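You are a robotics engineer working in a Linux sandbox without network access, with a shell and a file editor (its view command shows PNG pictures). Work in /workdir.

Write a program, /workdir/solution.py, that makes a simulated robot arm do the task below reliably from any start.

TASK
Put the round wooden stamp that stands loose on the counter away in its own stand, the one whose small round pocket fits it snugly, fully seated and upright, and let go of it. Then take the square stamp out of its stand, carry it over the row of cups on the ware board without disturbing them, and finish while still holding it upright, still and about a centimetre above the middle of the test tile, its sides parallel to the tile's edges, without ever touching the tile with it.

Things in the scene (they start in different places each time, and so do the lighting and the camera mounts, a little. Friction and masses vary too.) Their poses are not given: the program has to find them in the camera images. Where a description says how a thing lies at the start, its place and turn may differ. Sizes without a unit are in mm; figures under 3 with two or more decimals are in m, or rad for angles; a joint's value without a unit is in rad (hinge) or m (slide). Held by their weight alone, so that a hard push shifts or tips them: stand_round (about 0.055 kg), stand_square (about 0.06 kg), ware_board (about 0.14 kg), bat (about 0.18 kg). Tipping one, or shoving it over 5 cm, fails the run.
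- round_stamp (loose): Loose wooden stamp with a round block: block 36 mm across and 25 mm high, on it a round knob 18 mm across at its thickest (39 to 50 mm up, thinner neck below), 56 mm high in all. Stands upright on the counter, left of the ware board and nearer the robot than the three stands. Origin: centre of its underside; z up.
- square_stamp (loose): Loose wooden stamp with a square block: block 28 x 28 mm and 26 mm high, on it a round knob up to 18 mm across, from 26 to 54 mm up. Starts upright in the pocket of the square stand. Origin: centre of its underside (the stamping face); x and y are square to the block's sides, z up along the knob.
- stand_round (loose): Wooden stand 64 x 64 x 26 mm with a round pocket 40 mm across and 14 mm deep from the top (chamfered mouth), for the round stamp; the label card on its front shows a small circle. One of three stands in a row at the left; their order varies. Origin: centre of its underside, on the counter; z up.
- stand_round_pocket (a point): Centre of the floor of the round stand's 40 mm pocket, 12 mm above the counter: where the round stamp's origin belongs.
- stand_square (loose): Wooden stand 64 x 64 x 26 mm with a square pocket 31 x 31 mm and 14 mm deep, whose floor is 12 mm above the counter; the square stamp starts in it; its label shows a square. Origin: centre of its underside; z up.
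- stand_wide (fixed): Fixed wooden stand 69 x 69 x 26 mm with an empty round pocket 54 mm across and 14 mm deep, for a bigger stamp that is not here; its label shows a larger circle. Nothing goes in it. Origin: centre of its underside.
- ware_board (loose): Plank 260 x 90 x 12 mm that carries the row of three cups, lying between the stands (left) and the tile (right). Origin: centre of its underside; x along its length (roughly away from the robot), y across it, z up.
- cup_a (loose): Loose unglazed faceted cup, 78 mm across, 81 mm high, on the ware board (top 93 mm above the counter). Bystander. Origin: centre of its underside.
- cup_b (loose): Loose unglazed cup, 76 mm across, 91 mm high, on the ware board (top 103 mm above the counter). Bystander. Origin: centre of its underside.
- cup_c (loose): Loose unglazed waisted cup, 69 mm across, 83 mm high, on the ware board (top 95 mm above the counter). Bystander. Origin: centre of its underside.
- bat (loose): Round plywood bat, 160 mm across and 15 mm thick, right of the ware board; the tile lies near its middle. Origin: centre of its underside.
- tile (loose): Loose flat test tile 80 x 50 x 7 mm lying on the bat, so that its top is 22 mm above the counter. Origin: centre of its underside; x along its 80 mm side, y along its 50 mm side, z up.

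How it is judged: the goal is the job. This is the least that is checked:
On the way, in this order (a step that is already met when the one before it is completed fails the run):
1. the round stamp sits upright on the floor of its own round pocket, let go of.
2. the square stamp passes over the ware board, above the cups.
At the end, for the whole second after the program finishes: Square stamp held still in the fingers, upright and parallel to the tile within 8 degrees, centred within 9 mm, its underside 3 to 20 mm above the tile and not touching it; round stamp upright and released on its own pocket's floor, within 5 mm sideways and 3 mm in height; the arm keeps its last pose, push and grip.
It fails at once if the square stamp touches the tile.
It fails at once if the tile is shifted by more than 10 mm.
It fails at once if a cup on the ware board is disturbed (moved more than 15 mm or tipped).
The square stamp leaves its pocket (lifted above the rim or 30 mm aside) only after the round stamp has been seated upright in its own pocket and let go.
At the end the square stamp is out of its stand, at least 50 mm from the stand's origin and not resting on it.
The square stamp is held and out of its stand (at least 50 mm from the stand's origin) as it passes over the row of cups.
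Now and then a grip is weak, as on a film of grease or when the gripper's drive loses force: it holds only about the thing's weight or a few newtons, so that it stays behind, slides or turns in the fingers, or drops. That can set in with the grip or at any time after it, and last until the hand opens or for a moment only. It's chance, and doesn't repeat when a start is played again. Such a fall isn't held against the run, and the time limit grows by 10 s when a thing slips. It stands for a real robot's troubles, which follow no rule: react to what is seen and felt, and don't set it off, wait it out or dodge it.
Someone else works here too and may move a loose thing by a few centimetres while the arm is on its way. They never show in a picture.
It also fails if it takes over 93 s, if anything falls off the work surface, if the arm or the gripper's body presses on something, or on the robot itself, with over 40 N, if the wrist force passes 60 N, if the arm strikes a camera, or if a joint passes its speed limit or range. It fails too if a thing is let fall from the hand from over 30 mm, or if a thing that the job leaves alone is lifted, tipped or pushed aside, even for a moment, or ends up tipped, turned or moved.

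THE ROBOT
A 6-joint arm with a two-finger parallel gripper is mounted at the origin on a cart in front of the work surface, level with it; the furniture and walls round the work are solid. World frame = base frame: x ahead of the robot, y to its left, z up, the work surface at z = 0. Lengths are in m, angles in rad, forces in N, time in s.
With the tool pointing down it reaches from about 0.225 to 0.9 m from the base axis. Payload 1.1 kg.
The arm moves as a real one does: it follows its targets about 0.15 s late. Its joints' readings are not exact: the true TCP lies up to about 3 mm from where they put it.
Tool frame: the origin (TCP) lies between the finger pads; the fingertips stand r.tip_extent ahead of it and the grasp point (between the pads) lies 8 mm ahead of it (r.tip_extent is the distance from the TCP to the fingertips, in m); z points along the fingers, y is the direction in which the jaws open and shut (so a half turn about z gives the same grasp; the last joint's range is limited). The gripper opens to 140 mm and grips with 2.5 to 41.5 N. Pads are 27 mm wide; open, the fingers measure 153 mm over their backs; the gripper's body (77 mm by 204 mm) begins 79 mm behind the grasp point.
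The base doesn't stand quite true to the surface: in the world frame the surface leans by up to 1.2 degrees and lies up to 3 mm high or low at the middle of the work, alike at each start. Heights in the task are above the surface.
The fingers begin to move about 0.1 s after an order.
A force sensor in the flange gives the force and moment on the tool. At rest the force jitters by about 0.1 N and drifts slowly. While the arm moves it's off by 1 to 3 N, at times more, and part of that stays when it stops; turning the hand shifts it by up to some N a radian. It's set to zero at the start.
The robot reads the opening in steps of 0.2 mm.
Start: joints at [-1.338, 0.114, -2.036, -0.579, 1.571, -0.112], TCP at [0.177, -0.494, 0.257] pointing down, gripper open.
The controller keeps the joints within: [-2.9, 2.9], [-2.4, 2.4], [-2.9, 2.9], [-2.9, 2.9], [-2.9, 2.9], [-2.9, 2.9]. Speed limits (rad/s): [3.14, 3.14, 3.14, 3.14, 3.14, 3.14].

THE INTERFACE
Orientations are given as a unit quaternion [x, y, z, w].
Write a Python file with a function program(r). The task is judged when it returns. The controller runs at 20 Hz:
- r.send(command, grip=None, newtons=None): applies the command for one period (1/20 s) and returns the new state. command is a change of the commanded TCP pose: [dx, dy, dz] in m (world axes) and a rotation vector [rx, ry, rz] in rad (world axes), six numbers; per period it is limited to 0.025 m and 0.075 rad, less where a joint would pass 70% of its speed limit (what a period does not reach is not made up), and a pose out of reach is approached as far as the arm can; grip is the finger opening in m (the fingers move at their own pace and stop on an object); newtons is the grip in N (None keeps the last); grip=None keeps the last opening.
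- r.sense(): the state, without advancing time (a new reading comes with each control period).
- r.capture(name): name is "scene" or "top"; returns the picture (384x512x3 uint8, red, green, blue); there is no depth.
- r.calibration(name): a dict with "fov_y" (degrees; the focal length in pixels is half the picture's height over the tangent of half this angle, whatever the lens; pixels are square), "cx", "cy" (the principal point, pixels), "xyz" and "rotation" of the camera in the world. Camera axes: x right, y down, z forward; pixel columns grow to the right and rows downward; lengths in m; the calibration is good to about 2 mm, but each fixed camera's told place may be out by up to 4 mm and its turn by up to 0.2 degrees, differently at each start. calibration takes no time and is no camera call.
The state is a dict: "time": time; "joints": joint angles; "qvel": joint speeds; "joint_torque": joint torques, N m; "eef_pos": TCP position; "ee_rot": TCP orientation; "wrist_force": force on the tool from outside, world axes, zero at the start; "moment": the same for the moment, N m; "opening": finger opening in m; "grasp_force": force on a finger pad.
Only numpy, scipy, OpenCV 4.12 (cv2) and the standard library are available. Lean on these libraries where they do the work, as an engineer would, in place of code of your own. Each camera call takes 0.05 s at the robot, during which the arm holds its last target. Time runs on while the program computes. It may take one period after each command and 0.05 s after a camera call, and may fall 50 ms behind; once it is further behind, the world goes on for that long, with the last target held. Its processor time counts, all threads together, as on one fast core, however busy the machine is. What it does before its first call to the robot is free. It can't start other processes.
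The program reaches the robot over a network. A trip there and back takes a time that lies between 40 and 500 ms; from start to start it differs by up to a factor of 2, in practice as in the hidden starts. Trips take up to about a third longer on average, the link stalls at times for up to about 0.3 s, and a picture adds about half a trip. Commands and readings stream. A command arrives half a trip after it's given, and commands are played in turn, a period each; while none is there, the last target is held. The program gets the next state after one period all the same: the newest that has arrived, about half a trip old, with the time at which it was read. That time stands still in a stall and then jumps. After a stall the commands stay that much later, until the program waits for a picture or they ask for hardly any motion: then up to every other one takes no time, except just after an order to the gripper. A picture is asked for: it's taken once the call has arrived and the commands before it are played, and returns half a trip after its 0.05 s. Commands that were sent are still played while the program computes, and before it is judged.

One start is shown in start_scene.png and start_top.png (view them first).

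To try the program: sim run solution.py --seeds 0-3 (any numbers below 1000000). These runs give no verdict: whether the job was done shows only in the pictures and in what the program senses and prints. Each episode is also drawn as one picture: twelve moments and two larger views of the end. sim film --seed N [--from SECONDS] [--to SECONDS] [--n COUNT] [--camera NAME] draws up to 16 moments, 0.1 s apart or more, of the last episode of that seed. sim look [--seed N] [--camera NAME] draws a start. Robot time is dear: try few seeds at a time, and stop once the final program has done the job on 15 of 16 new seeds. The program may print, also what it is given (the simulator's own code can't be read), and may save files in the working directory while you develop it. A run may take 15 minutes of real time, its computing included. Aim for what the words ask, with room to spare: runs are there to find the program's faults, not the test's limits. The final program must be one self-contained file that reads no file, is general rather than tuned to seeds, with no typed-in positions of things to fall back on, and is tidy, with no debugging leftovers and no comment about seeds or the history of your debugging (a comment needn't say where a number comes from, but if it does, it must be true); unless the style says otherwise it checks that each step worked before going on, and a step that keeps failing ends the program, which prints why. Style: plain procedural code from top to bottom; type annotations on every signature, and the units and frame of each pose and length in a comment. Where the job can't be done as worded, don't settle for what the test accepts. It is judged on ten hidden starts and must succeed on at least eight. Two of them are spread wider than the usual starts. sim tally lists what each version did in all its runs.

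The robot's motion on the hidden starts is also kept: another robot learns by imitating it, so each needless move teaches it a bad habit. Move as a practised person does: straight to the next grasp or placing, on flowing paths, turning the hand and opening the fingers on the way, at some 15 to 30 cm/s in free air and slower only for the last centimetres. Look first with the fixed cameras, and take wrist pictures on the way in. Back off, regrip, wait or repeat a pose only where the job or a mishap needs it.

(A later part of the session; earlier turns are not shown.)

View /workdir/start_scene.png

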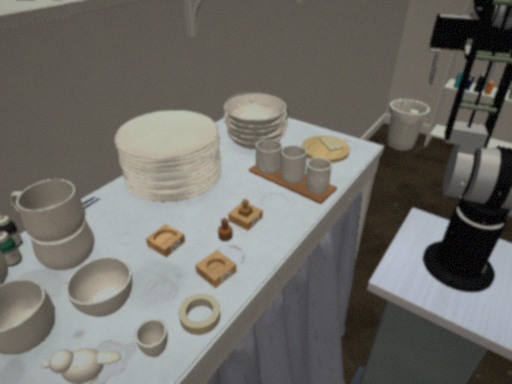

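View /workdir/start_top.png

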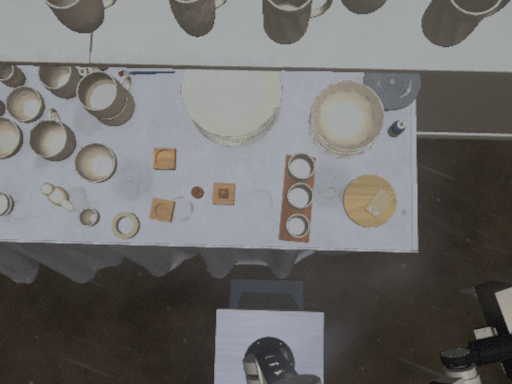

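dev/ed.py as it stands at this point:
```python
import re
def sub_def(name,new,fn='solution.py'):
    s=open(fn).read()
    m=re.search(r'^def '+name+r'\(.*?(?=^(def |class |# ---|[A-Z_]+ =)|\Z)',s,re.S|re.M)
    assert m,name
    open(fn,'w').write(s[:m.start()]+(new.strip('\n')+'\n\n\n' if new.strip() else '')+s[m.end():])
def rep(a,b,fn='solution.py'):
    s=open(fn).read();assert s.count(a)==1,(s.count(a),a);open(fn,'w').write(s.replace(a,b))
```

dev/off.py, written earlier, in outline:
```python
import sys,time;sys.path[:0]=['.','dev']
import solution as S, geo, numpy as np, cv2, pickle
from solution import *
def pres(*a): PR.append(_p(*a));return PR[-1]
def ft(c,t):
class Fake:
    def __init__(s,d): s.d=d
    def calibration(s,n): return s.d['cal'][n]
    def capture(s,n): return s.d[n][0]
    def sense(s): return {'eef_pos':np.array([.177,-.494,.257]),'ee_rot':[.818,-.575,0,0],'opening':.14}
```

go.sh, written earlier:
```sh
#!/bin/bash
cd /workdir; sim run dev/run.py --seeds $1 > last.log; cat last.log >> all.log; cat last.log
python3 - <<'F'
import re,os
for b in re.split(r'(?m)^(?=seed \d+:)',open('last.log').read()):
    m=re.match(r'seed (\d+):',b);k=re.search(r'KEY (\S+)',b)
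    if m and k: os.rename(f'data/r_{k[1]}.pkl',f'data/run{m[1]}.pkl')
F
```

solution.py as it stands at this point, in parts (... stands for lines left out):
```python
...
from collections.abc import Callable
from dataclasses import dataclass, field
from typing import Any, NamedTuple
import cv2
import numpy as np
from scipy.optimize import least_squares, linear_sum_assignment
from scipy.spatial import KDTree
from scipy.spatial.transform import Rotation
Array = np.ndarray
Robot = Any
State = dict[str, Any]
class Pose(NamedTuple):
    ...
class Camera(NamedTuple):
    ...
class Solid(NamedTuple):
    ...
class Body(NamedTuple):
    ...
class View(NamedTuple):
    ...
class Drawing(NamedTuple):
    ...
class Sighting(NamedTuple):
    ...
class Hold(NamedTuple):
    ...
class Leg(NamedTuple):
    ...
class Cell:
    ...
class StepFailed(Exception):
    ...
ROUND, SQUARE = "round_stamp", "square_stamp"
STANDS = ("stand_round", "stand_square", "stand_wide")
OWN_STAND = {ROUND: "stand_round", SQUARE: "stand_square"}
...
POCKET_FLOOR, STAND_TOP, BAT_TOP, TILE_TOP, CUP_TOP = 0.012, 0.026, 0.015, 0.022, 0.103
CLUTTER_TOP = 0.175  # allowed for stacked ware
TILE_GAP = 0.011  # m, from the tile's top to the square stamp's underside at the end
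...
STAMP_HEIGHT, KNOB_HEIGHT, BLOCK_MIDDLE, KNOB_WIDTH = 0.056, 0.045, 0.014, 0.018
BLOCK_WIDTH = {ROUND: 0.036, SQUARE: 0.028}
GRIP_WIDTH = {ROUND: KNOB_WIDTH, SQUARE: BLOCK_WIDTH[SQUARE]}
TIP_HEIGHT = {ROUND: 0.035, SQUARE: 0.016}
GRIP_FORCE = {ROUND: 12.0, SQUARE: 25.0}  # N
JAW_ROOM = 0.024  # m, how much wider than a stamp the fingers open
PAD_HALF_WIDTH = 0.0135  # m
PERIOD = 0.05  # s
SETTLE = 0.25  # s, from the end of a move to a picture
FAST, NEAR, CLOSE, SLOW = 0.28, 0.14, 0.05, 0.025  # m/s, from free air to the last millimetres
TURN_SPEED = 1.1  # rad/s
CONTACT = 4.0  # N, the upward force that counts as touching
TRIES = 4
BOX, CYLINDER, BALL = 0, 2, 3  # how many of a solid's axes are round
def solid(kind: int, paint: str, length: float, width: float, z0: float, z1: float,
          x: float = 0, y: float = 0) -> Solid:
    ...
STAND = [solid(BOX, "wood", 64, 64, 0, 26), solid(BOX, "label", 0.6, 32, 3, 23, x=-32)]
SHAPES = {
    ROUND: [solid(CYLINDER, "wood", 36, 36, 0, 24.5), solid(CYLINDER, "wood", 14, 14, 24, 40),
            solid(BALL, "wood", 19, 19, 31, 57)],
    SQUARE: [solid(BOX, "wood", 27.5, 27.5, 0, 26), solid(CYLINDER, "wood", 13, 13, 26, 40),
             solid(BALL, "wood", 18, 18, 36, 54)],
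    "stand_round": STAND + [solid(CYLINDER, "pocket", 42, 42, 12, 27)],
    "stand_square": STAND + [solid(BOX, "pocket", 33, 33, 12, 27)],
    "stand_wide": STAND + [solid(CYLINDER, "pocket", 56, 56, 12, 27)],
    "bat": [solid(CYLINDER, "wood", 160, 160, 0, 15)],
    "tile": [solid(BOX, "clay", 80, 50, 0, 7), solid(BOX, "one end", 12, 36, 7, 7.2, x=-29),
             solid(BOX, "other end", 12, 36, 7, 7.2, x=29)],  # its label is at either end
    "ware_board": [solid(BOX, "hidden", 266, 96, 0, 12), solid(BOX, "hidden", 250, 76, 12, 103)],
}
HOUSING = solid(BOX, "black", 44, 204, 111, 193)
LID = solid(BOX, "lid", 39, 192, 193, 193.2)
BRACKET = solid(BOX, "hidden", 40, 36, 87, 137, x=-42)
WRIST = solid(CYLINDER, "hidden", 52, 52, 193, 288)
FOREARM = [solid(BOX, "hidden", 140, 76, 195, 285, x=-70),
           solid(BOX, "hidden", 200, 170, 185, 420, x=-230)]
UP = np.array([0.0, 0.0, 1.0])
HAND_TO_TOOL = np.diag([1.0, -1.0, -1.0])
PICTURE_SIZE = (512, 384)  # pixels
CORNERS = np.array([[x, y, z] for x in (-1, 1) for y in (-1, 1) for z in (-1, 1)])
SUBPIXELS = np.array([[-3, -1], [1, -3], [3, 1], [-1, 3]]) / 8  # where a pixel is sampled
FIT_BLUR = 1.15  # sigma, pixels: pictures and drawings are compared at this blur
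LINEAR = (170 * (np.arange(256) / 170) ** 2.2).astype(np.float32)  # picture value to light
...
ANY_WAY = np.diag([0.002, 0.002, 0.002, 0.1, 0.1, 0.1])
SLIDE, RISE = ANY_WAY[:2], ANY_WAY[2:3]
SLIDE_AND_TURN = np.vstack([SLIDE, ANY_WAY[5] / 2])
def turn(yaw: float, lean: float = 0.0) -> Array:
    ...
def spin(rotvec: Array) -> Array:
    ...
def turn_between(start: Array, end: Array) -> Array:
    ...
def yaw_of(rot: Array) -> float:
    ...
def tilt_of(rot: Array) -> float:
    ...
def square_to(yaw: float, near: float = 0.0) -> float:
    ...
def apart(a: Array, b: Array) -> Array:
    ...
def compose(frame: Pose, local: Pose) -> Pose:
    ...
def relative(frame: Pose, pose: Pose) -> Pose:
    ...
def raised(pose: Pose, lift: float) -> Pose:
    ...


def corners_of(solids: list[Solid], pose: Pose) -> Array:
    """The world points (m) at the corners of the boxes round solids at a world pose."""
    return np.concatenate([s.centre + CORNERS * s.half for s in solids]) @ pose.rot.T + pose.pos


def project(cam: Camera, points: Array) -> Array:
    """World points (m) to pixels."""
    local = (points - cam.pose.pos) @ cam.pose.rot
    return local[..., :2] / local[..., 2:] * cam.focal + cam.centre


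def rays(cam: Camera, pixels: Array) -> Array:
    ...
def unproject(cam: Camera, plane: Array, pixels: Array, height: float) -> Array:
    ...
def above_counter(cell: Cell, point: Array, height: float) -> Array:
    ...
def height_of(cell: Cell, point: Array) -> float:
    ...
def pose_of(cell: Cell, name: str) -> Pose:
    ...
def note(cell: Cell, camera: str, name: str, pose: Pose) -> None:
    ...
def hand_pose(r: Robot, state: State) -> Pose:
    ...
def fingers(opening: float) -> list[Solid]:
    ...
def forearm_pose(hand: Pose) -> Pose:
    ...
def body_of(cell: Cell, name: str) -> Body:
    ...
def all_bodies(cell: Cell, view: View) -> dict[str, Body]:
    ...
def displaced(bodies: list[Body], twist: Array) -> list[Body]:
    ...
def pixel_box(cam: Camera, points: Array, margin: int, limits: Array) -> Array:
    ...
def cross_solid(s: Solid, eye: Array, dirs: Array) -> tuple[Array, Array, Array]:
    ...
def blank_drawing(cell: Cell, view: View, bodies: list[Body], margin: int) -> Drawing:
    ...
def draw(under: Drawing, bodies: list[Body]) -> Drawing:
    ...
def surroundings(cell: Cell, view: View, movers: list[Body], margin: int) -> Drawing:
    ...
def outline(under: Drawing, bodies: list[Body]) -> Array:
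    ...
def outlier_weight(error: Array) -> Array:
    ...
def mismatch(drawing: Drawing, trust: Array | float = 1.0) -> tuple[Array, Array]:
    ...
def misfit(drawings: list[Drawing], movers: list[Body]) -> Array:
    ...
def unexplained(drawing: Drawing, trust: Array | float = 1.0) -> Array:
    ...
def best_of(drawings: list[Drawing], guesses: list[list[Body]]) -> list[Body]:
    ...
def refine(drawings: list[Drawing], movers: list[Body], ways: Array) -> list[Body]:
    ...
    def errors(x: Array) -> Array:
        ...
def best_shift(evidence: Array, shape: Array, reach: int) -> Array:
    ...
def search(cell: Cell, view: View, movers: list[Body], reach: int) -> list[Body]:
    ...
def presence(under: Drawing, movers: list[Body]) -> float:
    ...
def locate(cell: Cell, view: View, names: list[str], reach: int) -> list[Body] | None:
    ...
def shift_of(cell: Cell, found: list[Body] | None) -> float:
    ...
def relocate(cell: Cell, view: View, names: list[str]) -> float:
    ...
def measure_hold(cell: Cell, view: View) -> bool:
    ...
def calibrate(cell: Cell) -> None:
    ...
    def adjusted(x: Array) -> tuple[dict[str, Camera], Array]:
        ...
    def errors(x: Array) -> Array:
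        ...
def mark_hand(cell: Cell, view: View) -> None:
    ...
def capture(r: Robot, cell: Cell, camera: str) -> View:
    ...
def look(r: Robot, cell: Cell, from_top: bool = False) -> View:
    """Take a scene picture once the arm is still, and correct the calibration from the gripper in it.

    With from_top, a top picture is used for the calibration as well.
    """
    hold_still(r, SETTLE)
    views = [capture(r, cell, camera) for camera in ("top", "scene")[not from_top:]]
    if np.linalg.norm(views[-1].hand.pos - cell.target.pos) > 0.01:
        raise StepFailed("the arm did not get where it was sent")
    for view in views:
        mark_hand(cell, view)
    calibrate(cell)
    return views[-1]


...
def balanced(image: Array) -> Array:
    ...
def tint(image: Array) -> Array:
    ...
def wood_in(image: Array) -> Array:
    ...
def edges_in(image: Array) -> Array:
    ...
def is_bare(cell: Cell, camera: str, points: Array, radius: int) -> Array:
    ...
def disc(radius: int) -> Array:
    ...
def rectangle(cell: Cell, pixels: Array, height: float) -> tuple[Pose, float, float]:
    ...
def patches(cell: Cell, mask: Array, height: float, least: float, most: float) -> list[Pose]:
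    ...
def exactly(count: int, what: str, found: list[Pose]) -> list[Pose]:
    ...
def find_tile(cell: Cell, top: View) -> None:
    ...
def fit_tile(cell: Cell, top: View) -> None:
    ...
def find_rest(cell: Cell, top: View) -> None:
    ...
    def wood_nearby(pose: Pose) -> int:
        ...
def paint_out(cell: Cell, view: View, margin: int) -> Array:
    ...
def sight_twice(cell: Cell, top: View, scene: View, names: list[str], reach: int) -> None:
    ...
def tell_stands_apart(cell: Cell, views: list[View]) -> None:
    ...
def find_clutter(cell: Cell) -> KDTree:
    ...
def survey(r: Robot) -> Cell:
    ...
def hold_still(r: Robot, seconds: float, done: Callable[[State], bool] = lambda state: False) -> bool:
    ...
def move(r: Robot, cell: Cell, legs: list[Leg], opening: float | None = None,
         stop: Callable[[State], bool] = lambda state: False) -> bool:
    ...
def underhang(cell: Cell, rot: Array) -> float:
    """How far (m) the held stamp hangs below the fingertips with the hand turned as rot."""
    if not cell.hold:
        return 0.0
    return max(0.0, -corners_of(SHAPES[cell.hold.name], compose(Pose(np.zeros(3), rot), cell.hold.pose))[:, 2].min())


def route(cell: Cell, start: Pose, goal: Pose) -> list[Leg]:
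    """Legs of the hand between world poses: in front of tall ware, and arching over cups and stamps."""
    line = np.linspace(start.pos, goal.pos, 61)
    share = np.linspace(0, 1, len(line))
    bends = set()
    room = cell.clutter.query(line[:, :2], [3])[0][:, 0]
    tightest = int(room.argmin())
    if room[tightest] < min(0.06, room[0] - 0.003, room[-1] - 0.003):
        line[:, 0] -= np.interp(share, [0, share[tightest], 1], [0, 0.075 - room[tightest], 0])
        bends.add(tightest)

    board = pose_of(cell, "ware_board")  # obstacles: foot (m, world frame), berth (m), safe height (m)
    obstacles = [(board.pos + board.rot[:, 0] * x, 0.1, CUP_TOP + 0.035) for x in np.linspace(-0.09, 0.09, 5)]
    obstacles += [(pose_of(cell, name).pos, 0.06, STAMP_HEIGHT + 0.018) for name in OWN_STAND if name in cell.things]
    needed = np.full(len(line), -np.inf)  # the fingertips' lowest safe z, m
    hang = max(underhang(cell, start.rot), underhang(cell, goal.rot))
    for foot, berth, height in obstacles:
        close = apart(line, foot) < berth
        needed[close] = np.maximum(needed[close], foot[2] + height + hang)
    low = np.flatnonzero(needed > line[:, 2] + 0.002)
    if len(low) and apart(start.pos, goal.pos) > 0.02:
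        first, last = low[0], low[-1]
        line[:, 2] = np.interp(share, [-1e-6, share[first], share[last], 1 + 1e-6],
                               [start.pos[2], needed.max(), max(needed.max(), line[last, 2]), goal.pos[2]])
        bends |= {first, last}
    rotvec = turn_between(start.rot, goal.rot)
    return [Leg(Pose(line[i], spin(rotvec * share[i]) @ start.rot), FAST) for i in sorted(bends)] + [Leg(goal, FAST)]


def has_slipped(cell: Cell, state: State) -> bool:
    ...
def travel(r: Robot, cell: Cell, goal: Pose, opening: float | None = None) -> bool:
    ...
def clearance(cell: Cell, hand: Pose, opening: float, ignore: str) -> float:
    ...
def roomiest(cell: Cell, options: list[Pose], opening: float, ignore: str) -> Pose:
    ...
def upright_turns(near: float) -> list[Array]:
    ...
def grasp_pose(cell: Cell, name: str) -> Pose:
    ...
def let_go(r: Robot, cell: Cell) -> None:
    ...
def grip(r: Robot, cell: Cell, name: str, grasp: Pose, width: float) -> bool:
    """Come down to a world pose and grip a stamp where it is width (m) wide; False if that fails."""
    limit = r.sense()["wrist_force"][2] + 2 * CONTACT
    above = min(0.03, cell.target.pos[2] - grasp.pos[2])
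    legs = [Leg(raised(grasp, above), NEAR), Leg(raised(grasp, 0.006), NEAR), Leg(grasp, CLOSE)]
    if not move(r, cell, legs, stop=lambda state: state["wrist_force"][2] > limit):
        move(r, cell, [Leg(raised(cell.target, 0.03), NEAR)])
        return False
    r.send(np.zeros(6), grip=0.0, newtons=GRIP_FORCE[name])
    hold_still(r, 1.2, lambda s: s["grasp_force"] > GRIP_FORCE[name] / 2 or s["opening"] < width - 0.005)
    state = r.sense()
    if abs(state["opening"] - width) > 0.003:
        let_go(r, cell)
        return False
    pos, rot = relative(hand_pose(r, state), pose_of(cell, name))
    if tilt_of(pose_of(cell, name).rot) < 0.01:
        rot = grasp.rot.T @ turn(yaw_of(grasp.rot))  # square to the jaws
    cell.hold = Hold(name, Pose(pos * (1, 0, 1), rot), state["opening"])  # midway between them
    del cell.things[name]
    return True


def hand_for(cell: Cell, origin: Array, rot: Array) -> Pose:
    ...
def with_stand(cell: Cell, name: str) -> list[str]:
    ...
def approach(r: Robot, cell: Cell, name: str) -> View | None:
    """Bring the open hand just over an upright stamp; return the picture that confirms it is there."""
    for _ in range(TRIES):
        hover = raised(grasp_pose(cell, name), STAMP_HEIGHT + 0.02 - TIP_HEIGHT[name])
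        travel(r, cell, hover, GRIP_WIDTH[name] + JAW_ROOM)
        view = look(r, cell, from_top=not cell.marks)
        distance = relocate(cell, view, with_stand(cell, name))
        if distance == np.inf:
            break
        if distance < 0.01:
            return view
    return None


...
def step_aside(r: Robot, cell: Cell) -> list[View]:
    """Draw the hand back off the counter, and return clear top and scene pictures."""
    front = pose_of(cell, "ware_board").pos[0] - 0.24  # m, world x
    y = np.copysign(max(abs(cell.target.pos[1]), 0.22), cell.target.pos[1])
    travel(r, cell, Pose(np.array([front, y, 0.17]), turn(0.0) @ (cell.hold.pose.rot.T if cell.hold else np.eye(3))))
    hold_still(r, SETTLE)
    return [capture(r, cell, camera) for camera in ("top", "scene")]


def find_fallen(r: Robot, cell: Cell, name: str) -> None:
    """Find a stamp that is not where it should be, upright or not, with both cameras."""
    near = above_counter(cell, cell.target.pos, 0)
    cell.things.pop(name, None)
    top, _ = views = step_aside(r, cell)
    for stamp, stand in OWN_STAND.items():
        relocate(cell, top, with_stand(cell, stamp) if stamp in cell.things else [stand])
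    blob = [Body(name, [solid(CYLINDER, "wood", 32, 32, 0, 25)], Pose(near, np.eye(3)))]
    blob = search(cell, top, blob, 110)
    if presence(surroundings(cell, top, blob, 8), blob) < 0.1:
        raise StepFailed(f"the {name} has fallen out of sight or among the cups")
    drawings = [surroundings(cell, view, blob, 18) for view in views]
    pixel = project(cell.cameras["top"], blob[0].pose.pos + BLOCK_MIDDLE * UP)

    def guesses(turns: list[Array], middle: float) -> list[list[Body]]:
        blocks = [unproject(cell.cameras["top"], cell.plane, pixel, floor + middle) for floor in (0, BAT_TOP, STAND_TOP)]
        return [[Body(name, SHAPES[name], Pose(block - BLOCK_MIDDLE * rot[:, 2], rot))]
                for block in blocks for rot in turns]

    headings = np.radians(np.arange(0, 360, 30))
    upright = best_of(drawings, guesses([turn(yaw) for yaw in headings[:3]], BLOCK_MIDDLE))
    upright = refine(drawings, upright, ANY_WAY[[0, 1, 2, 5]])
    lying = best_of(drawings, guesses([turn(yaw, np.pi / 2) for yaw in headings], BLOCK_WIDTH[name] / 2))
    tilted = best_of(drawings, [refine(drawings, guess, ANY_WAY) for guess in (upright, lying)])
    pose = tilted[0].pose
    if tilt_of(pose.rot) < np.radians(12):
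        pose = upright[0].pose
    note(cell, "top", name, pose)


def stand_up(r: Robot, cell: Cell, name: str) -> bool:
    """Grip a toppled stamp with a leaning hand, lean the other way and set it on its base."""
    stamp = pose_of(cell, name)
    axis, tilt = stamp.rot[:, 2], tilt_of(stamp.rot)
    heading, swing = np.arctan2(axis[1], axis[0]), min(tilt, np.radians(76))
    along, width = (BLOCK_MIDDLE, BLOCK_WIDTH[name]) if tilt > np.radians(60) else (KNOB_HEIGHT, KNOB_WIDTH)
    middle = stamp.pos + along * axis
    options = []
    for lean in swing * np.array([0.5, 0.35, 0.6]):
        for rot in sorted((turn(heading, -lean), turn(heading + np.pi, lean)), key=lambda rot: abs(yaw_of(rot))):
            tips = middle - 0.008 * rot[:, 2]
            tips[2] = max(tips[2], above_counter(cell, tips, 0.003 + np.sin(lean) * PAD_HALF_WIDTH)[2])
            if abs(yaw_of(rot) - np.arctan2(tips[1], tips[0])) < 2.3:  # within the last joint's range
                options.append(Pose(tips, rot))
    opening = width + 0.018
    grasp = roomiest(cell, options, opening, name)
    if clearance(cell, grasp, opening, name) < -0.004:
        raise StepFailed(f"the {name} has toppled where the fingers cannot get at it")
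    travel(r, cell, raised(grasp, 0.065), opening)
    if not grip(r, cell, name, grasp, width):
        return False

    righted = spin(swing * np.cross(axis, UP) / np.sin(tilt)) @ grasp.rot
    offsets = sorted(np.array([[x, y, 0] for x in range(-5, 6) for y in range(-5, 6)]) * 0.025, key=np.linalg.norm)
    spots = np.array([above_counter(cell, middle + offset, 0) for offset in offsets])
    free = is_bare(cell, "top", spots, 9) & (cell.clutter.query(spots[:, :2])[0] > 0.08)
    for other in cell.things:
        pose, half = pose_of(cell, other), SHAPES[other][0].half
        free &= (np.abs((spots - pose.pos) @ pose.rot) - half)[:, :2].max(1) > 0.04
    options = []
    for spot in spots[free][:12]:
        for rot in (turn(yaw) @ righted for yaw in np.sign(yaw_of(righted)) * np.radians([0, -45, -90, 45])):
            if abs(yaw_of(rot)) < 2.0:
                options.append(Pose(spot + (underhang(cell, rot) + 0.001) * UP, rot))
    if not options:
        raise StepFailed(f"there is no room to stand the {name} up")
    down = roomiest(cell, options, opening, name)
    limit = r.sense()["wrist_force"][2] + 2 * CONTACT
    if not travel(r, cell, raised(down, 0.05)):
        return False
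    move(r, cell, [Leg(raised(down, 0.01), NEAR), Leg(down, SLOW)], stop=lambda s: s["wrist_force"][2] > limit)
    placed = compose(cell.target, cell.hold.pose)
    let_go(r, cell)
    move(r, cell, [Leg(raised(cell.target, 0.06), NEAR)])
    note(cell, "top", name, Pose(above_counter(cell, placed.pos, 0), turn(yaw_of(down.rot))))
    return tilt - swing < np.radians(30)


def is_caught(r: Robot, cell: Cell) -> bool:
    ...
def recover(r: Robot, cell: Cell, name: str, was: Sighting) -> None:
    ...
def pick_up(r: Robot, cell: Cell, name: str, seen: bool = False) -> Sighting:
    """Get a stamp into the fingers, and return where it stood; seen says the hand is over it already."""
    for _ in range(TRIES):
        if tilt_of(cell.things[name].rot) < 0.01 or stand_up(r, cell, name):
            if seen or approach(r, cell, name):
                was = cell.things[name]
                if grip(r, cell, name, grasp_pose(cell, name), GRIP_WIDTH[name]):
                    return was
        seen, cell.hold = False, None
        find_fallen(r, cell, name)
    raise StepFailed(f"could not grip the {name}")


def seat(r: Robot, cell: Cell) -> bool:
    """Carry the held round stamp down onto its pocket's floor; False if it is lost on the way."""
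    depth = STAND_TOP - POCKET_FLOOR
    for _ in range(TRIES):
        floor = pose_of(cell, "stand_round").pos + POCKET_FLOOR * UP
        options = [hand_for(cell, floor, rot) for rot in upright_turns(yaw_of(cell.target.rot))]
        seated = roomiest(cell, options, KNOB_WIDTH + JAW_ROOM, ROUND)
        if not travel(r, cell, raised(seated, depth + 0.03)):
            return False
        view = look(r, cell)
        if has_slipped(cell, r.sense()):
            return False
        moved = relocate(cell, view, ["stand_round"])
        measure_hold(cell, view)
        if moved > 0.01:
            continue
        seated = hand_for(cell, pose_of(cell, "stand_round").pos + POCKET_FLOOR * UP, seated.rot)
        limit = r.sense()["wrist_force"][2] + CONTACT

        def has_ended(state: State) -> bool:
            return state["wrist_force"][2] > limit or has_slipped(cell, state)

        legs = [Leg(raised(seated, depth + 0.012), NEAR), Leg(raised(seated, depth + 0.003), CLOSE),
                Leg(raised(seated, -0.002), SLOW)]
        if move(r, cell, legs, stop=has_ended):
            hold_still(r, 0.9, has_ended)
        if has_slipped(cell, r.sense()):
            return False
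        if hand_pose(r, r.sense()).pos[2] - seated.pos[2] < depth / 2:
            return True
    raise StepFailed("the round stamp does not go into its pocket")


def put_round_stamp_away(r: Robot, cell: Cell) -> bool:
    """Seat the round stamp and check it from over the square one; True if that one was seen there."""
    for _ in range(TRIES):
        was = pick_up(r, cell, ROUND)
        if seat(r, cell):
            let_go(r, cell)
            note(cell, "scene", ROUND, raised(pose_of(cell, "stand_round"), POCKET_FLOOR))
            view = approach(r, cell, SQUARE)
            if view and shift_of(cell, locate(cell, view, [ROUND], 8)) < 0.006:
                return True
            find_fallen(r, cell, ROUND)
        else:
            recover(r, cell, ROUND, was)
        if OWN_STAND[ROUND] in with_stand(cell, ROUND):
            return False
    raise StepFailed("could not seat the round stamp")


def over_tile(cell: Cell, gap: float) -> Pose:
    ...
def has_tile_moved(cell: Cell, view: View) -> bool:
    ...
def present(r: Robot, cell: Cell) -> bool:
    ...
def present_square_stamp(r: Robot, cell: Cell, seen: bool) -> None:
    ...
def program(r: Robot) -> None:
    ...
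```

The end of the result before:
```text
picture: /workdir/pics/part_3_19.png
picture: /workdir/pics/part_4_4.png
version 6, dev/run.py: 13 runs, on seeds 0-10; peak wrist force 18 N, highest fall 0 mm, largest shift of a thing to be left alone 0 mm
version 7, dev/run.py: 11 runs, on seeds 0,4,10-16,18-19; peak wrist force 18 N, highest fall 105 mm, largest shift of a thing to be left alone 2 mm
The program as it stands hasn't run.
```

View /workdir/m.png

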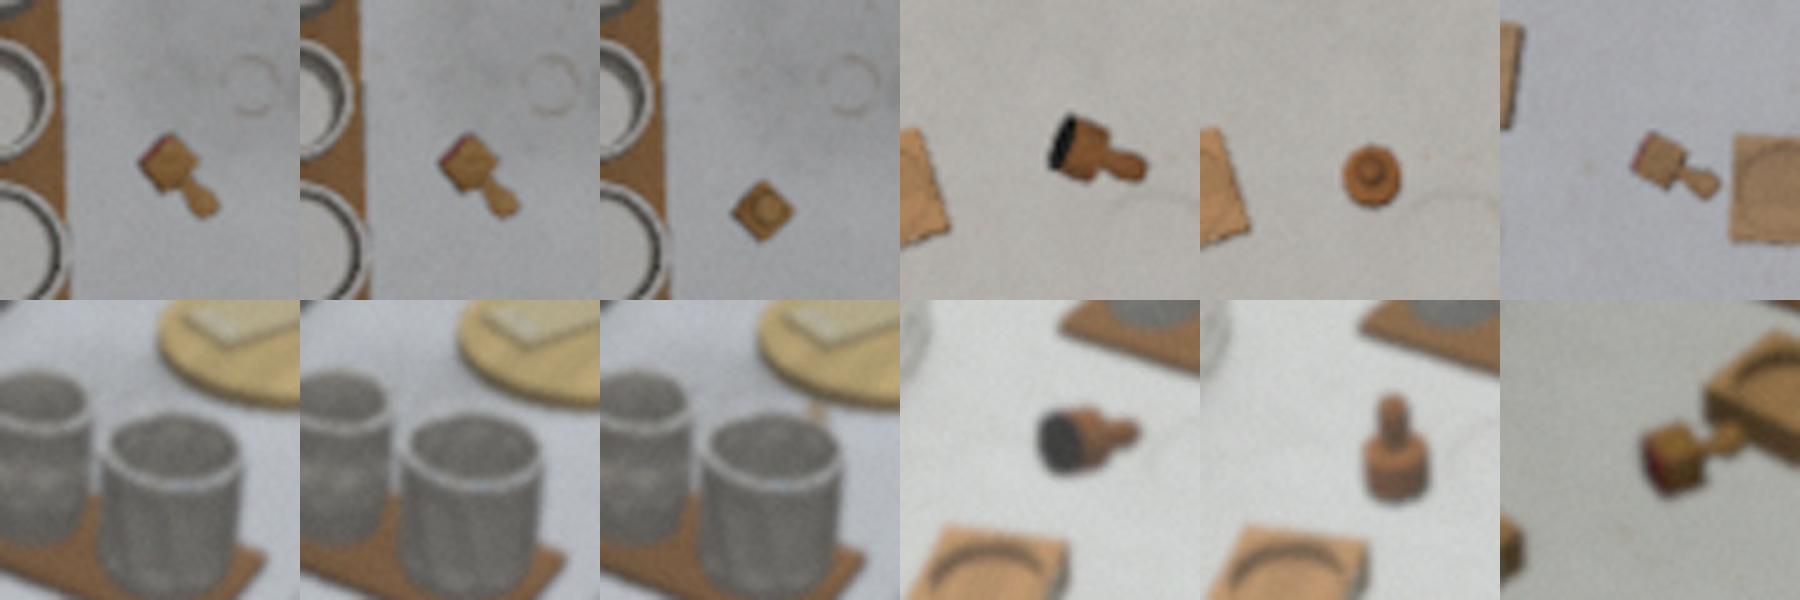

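```bash
cd /workdir; python3 - <<'E'
import sys;sys.path.insert(0,'dev')
from ed import *
rep('''def project(cam''','''def lowest_z(solids: list[Solid], pose: Pose) -> float:
    """The world z (m) of the lowest point of solids at a world pose."""
    up = pose.rot[2]
    return pose.pos[2] + min(s.centre @ up - np.linalg.norm((s.half * up)[:s.kind])
                             - np.abs(s.half * up)[s.kind:].sum() for s in solids)


def project(cam''')
rep('''max(0.0, -corners_of(SHAPES[cell.hold.name], compose(Pose(np.zeros(3), rot), cell.hold.pose))[:, 2].min())''','''max(0.0, -lowest_z(SHAPES[cell.hold.name], compose(Pose(np.zeros(3), rot), cell.hold.pose)))''')
sub_def('presence','''
def in_front(under: Drawing, movers: list[Body]) -> Array:
    """How much of each pixel of a drawing the movers would cover, with the rest in their way."""
    return (draw(under, movers).depth < under.depth).mean(0, dtype=np.float32)


def presence(under: Drawing, movers: list[Body]) -> float:
    """From -1 to 1, how clearly the picture shows something where the movers are; 0 if hidden."""
    cover = in_front(under, movers)
    evidence = unexplained(under, 1 - cv2.dilate(cover, disc(1)))
    return float((evidence * cover).sum() / max(cover.sum(), outline(under, movers).sum() / 3))


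def is_hidden(cell: Cell, view: View, name: str) -> bool:
    """Whether the arm or the cups hide most of a resting thing in a picture."""
    body = [body_of(cell, name)]
    drawing = surroundings(cell, view, body, 2)
    return bool((in_front(drawing, body) * mismatch(drawing)[1]).sum() < outline(drawing, body).sum() / 3)
''')
rep('''        distance = relocate(cell, view, with_stand(cell, name))
''','''        if is_hidden(cell, view, with_stand(cell, name)[0]):
            return view
        distance = relocate(cell, view, with_stand(cell, name))
''')
rep("return the picture that confirms it is there.","return the picture taken there, None if it is gone.")
rep("if view and shift_of(cell, locate(cell, view, [ROUND], 8)) < 0.006:","if view and (is_hidden(cell, view, ROUND) or shift_of(cell, locate(cell, view, [ROUND], 8)) < 0.006):")
rep('''    pose = tilted[0].pose
    if tilt_of(pose.rot) < np.radians(12):
        pose = upright[0].pose
    note(cell, "top", name, pose)
''','''    pose = (upright if tilt_of(tilted[0].pose.rot) < np.radians(12) else tilted)[0].pose
    on_counter = is_clear(cell, pose.pos + BLOCK_MIDDLE * pose.rot[:, 2], 0.008)
    note(cell, "top", name, pose)
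    if on_counter:
        cell.things[name] = cell.things[name]._replace(height=pose.pos[2] - lowest_z(SHAPES[name], pose))
''')
rep('''def find_fallen(''','''def is_clear(cell: Cell, points: Array, gap: float) -> Array:
    """Whether world points (m) are over gap (m) from the footprint of every resting thing."""
    gaps = []
    for _, (base, *_), pose in [body_of(cell, name) for name in cell.things]:
        offset = np.abs((points - pose.pos) @ pose.rot) - base.half
        gaps.append(offset[..., :2].max(-1) if base.kind == BOX else apart(points, pose.pos) - base.half[0])
    return np.min(gaps, axis=0) > gap


def find_fallen(''')
rep('''    free = is_bare(cell, "top", spots, 9) & (cell.clutter.query(spots[:, :2])[0] > 0.08)
    for other in cell.things:
        pose, half = pose_of(cell, other), SHAPES[other][0].half
        free &= (np.abs((spots - pose.pos) @ pose.rot) - half)[:, :2].max(1) > 0.04
''','''    free = is_bare(cell, "top", spots, 9) & is_clear(cell, spots, 0.04) & (cell.clutter.query(spots[:, :2])[0] > 0.08)
''')
rep("return tilt - swing < np.radians(30)","return tilt - swing < np.radians(36)  # it rocks onto its base from there")
E
echo '["square_stamp",27]' > dev/hook.json; dev/go.sh 4 | cut -c1-200| sed -n '1,2p;/HOOK/,$p'
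sed 's/+.012;/+.0015;/; s/N+5/N+1/' dev/hook_drop.py > dev/hook.py; echo '["square_stamp",16]' > dev/hook.json; dev/go.sh 7 | cut -c1-200| sed -n '1,2p;/HOOK/,$p'
```

View /workdir/pics/part_3_19.png

```text
seed 4: ran (42.67 s, 1.77 s of it while the program computed)
  peaks (forces smoothed over 0.04 s; joint_speed as a share of its limit): {'wrist_N': 6.02, 'joint_speed': 0.54}
       HOOK: let go
    16.50 present(0.10) False open 0.5 gf 0.0 F [ 2.  -1.2  0.4] tip [478.1, -211.5, 107.8]
    16.50 is_caught(0.00) False open 0.5 gf 0.0 F [ 2.  -1.2  0.4] tip [478.1, -211.5, 107.8]
    17.12 look(0.21) plane L 0.5 R 7.5 lag [0.2, 0.2, 1.1] yaw -23 lean 0
          locate ['square_stamp'] shift inf presence -0.09
    19.42 relocate(0.10) ['stand_round', 'round_stamp'] moved 0.0 presence 1.00
    19.42 relocate(0.09) ['stand_square'] moved 1.5 presence 1.00
    19.83 find_fallen(2.30) ([462.7, -115.9, 19.4], array([-0.32, -0.95, -0.02]))
    19.83 recover(2.63) None open 0.5 gf 0.0 F [ 3.5 -1.1  0.4] tip [252.5, -242.4, 170.5]
    22.91 grip(0.05) True open 27.0 gf 25.0 F [5.2 0.6 0.8] tip [460.2, -124.9, 17.8]
    23.98 stand_up(0.20) (False, 'open 0.5 gf 0.0 F [ 4.8  0.  -0.6] tip [457.4, -127.5, 64.8]')
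    26.51 relocate(0.05) ['stand_round', 'round_stamp'] moved 0.0 presence 1.00
    26.51 relocate(0.05) ['stand_square'] moved 0.1 presence 1.00
    26.80 find_fallen(1.51) ([456.8, -113.9, 19.4], array([-0.33, -0.94, -0.02]))
    29.83 grip(0.06) True open 27.0 gf 25.0 F [5.  0.2 0. ] tip [454.3, -122.9, 17.7]
    34.59 stand_up(0.38) (np.True_, 'open 51.0 gf 0.0 F [ 3.7 -2.  -0.5] tip [425.9, -151.7, 34.4]')
    36.19 look(0.20) plane L 0.5 R 7.7 lag [0.6, -0.5, 1.0] yaw -19 lean 0
    37.67 grip(0.05) True open 26.9 gf 24.9 F [ 2.3 -0.8  0.3] tip [431.2, -153.9, 23.0]
    39.94 look(0.46) plane L -1.1 R 4.2 lag [0.0, 0.1, 0.5] yaw -26 lean 0
          locate ['bat', 'tile'] shift 0.3 presence 0.98
          locate ['tile'] shift 1.2 presence 0.75
    39.94 has_tile_moved(0.16) False
    39.94 measure_hold(0.04) [-0.5, 0.0, -17.1] -> [-0.5, -0.0, -21.4] True
    41.22 look(0.24) plane L -1.1 R 4.2 lag [0.1, -0.2, 0.5] yaw -26 lean 0
    41.27 measure_hold(0.06) [-0.5, -0.0, -21.4] -> [-0.5, -0.0, -21.4] False
    41.27 present(1.04) True open 26.9 gf 24.8 F [ 1.9 -1.2 -0.3] tip [486.4, -290.8, 59.1]
    Done: the round stamp is seated and the square stamp is held over the tile.
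    KEY 0.377522
seed 4 drawn, picture: /workdir/pics/film_50_4.png
1 run
seed 7: ran (36.21 s, 1.5 s of it while the program computed)
  peaks (forces smoothed over 0.04 s; joint_speed as a share of its limit): {'wrist_N': 9.28, 'joint_speed': 0.45}
       HOOK: let go
    15.15 present(0.06) False open 0.5 gf 0.0 F [-2.1  0.8  0.2] tip [506.2, 101.4, 143.4]
    15.15 is_caught(0.00) False open 0.5 gf 0.0 F [-2.1  0.8  0.2] tip [506.2, 101.4, 143.4]
    15.70 look(0.17) plane L -0.0 R 4.3 lag [0.1, 0.3, 0.5] yaw 5 lean 0
          locate ['square_stamp'] shift inf presence 0.11
    18.08 relocate(0.09) ['stand_round', 'round_stamp'] moved 0.1 presence 1.00
    18.08 relocate(0.08) ['stand_square'] moved 1.5 presence 1.00
    18.68 find_fallen(2.51) ([514.4, 198.3, 15.3], array([ 0.31,  0.95, -0.03]))
    18.68 recover(2.78) None open 0.5 gf 0.0 F [-1.7  1.  -0. ] tip [270.4, 219.8, 170.5]
    21.73 grip(0.05) True open 27.0 gf 25.1 F [-3.9  0.   0.3] tip [517.6, 206.8, 12.7]
    25.83 stand_up(0.33) (np.True_, 'open 51.0 gf 0.0 F [-4.8 -1.1 -1.2] tip [419.6, 211.5, 51.8]')
    28.38 look(0.33) plane L 0.2 R 4.6 lag [-0.3, -0.5, 0.0] yaw -18 lean 0
    28.38 relocate(0.08) ['square_stamp'] moved 1.0 presence 1.00
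    29.80 grip(0.05) True open 26.9 gf 25.0 F [-2.3  1.   1.8] tip [417.8, 207.0, 17.8]
    33.45 look(0.38) plane L -0.4 R 3.3 lag [0.1, -0.1, 0.6] yaw 17 lean 0
          locate ['bat', 'tile'] shift 1.0 presence 0.98
          locate ['tile'] shift 2.9 presence 0.81
    33.45 has_tile_moved(0.22) False
    33.52 measure_hold(0.05) [-0.5, -0.0, -17.2] -> [-0.5, -0.0, -17.2] False
    34.76 look(0.16) plane L -0.4 R 3.2 lag [0.2, -0.3, 0.6] yaw 17 lean 0
    34.76 measure_hold(0.07) [-0.5, -0.0, -17.2] -> [-0.5, -0.0, -17.2] False
    34.76 present(1.00) True open 26.9 gf 25.0 F [-2.8  0.8  0. ] tip [448.4, -284.4, 54.0]
    Done: the round stamp is seated and the square stamp is held over the tile.
    KEY 0.377276
seed 7 drawn, picture: /workdir/pics/film_51_7.png
1 run
```

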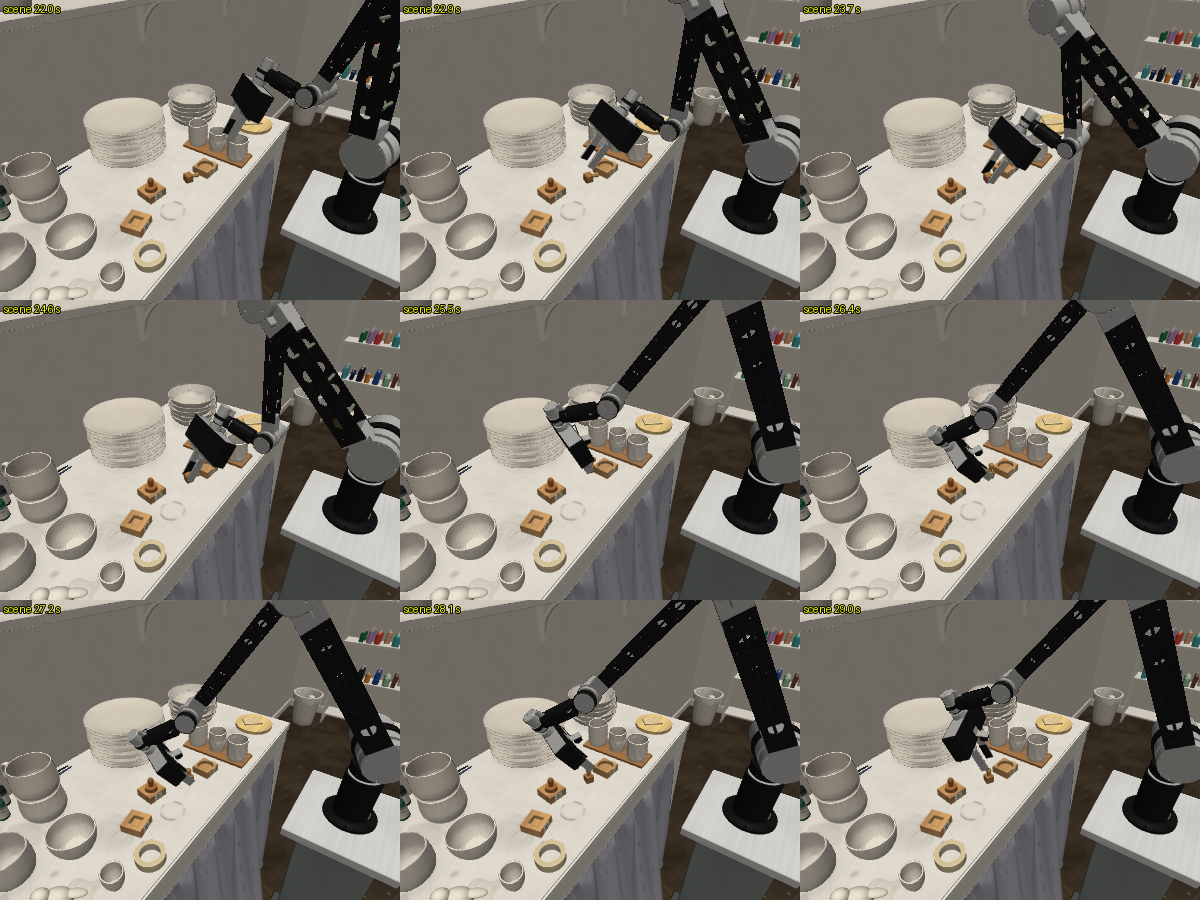

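```bash
cd /workdir; python3 - <<'E'
import sys;sys.path.insert(0,'dev')
from ed import *
rep('''    hold_still(r, 1.2, lambda s: s["grasp_force"] > GRIP_FORCE[name] / 2 or s["opening"] < width - 0.005)
''','''    hold_still(r, 2.0, lambda s: s["opening"] < width + (0.001 if s["grasp_force"] > 1.2 else -0.005))
''')
rep("hold_still(r, 0.9, has_ended)","hold_still(r, 1.2, has_ended)")
rep('''    hold_still(r, SETTLE)
    views = [capture(r, cell, camera) for camera in ("top", "scene")[not from_top:]]
    if np.linalg.norm(views[-1].hand.pos - cell.target.pos) > 0.01:
        raise StepFailed("the arm did not get where it was sent")
    for view in views:
        mark_hand(cell, view)
    calibrate(cell)
    return views[-1]
''','''    for _ in range(TRIES):
        hold_still(r, SETTLE)
        views = [capture(r, cell, camera) for camera in (["top", "scene"] if from_top else ["scene"])]
        if np.linalg.norm(views[0].hand.pos - cell.target.pos) < 0.004:
            for view in views:
                mark_hand(cell, view)
            calibrate(cell)
            return views[-1]
    raise StepFailed("the arm does not get where it is sent")
''')
rep('''    for foot, berth, height in obstacles:
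        close = apart(line, foot) < berth
        needed[close] = np.maximum(needed[close], foot[2] + height + hang)
''','''    for foot, berth, height in obstacles:
        distance = apart(line, foot)
        if distance.min() < berth:
            close = distance < 1.3 * berth  # leaves room for the rounded corners
            needed[close] = np.maximum(needed[close], foot[2] + height + hang)
''')
rep("* x, 0.1, CUP_TOP","* x, 0.078, CUP_TOP")
rep(".pos, 0.06, STAMP_HEIGHT + 0.018)",".pos, 0.052, STAMP_HEIGHT + 0.018)")
rep('''        if is_hidden(cell, view, with_stand(cell, name)[0]):
            return view
''','''        if cell.things[name].camera == "top" and is_hidden(cell, view, with_stand(cell, name)[0]):
            return view  # the top camera's last sight of it has to do
''')
rep('''    note(cell, "top", name, Pose(above_counter(cell, placed.pos, 0)''','''    note(cell, "scene", name, Pose(above_counter(cell, placed.pos, 0)''')
E
mkdir -p looks; time (for s in $(seq 1000 1119); do p=$(sim look --seed $s --camera top | awk '{print $2}'); mv $p looks/t$s.png; done); ls looks | wc -l
cat > dev/t5.py <<'E'
import sys,glob;sys.path[:0]=['.','dev']
from off import *
C=[geo.load(s)['cal']['top'] for s in geo.SEEDS]
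cam=Camera(Pose(np.mean([c['xyz'] for c in C],0),Rotation.from_quat([c['rotation'] for c in C]).mean().as_matrix()),geo.f(C[0]),np.array([C[0]['cx'],C[0]['cy']]),.95)
T=[];st=[];P=[]
for f in sorted(glob.glob('looks/t*.png')):
    im=cv2.imread(f)[...,::-1].copy();cell=Cell({'top':cam},{'top':cam},None);v=View('top',LINEAR[im],None,0)
    try: find_tile(cell,v);find_rest(cell,v)
    except StepFailed as e: print(f,e)
    l=balanced(v.image);t=cv2.blur(tint(v.image),(3,3));d=cv2.blur(l[...,0]-l[...,2],(3,3))
    def at(n,a,off=0): p=pose_of(cell,n);u=project(cam,p.pos+p.rot[:,0]*off+.02*UP).round().astype(int);return a[u[1],u[0]]
    if len(cell.things)==7:
        st.append([np.percentile(d[285:330,20:200],99.5),at(ROUND,d),at('bat',t,.068),max(at(n,t,.026) for n in STANDS),at('tile',t),at('tile',t)-at('bat',t,.068),len(patches(cell,cv2.morphologyEx(wood_in(v.image),cv2.MORPH_OPEN,disc(4)),.02,.025,.044))])
        P.append([pose_of(cell,n).pos[:2] for n in cell.things])
    T.append(cv2.resize(overlay(cell,im,'top',2)[230:530,220:860],None,fx=.42,fy=.42,interpolation=cv2.INTER_AREA))
print('floor R-B, stamp R-B, bat tint, stand tint, tile tint, diff, n small');print(np.percentile(st,[0,5,50,95,100],axis=0).round(2))
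print(list(cell.things));print(np.min(P,0).round(2).tolist());print(np.max(P,0).round(2).tolist())
T+=[T[0]*0]*(-len(T)%8);cv2.imwrite('m.png',np.vstack([np.hstack(T[i:i+8]) for i in range(0,len(T),8)])[...,::-1])
E
python3 dev/t5.py
```

View /workdir/m.png

```text
120
looks/t1081.png looked for the tile and found 0
floor R-B, stamp R-B, bat tint, stand tint, tile tint, diff, n small
[[0.03 0.13 0.33 0.29 0.52 0.09 1.  ]
 [0.03 0.17 0.35 0.29 0.52 0.12 1.  ]
 [0.04 0.27 0.39 0.34 0.55 0.17 2.  ]
 [0.05 0.37 0.45 0.43 0.62 0.2  3.  ]
 [0.05 0.51 0.49 0.48 0.68 0.22 3.  ]]
['bat', 'tile', 'stand_round', 'stand_square', 'stand_wide', 'round_stamp', 'ware_board']
[[0.4, -0.33], [0.39, -0.33], [0.4, 0.06], [0.43, 0.04], [0.52, 0.06], [0.35, 0.07], [0.45, -0.11]]
[[0.53, -0.1], [0.55, -0.08], [0.58, 0.43], [0.62, 0.43], [0.65, 0.41], [0.58, 0.39], [0.55, 0.07]]

real	16m55.356s
user	0m10.389s
sys	0m4.510s
```

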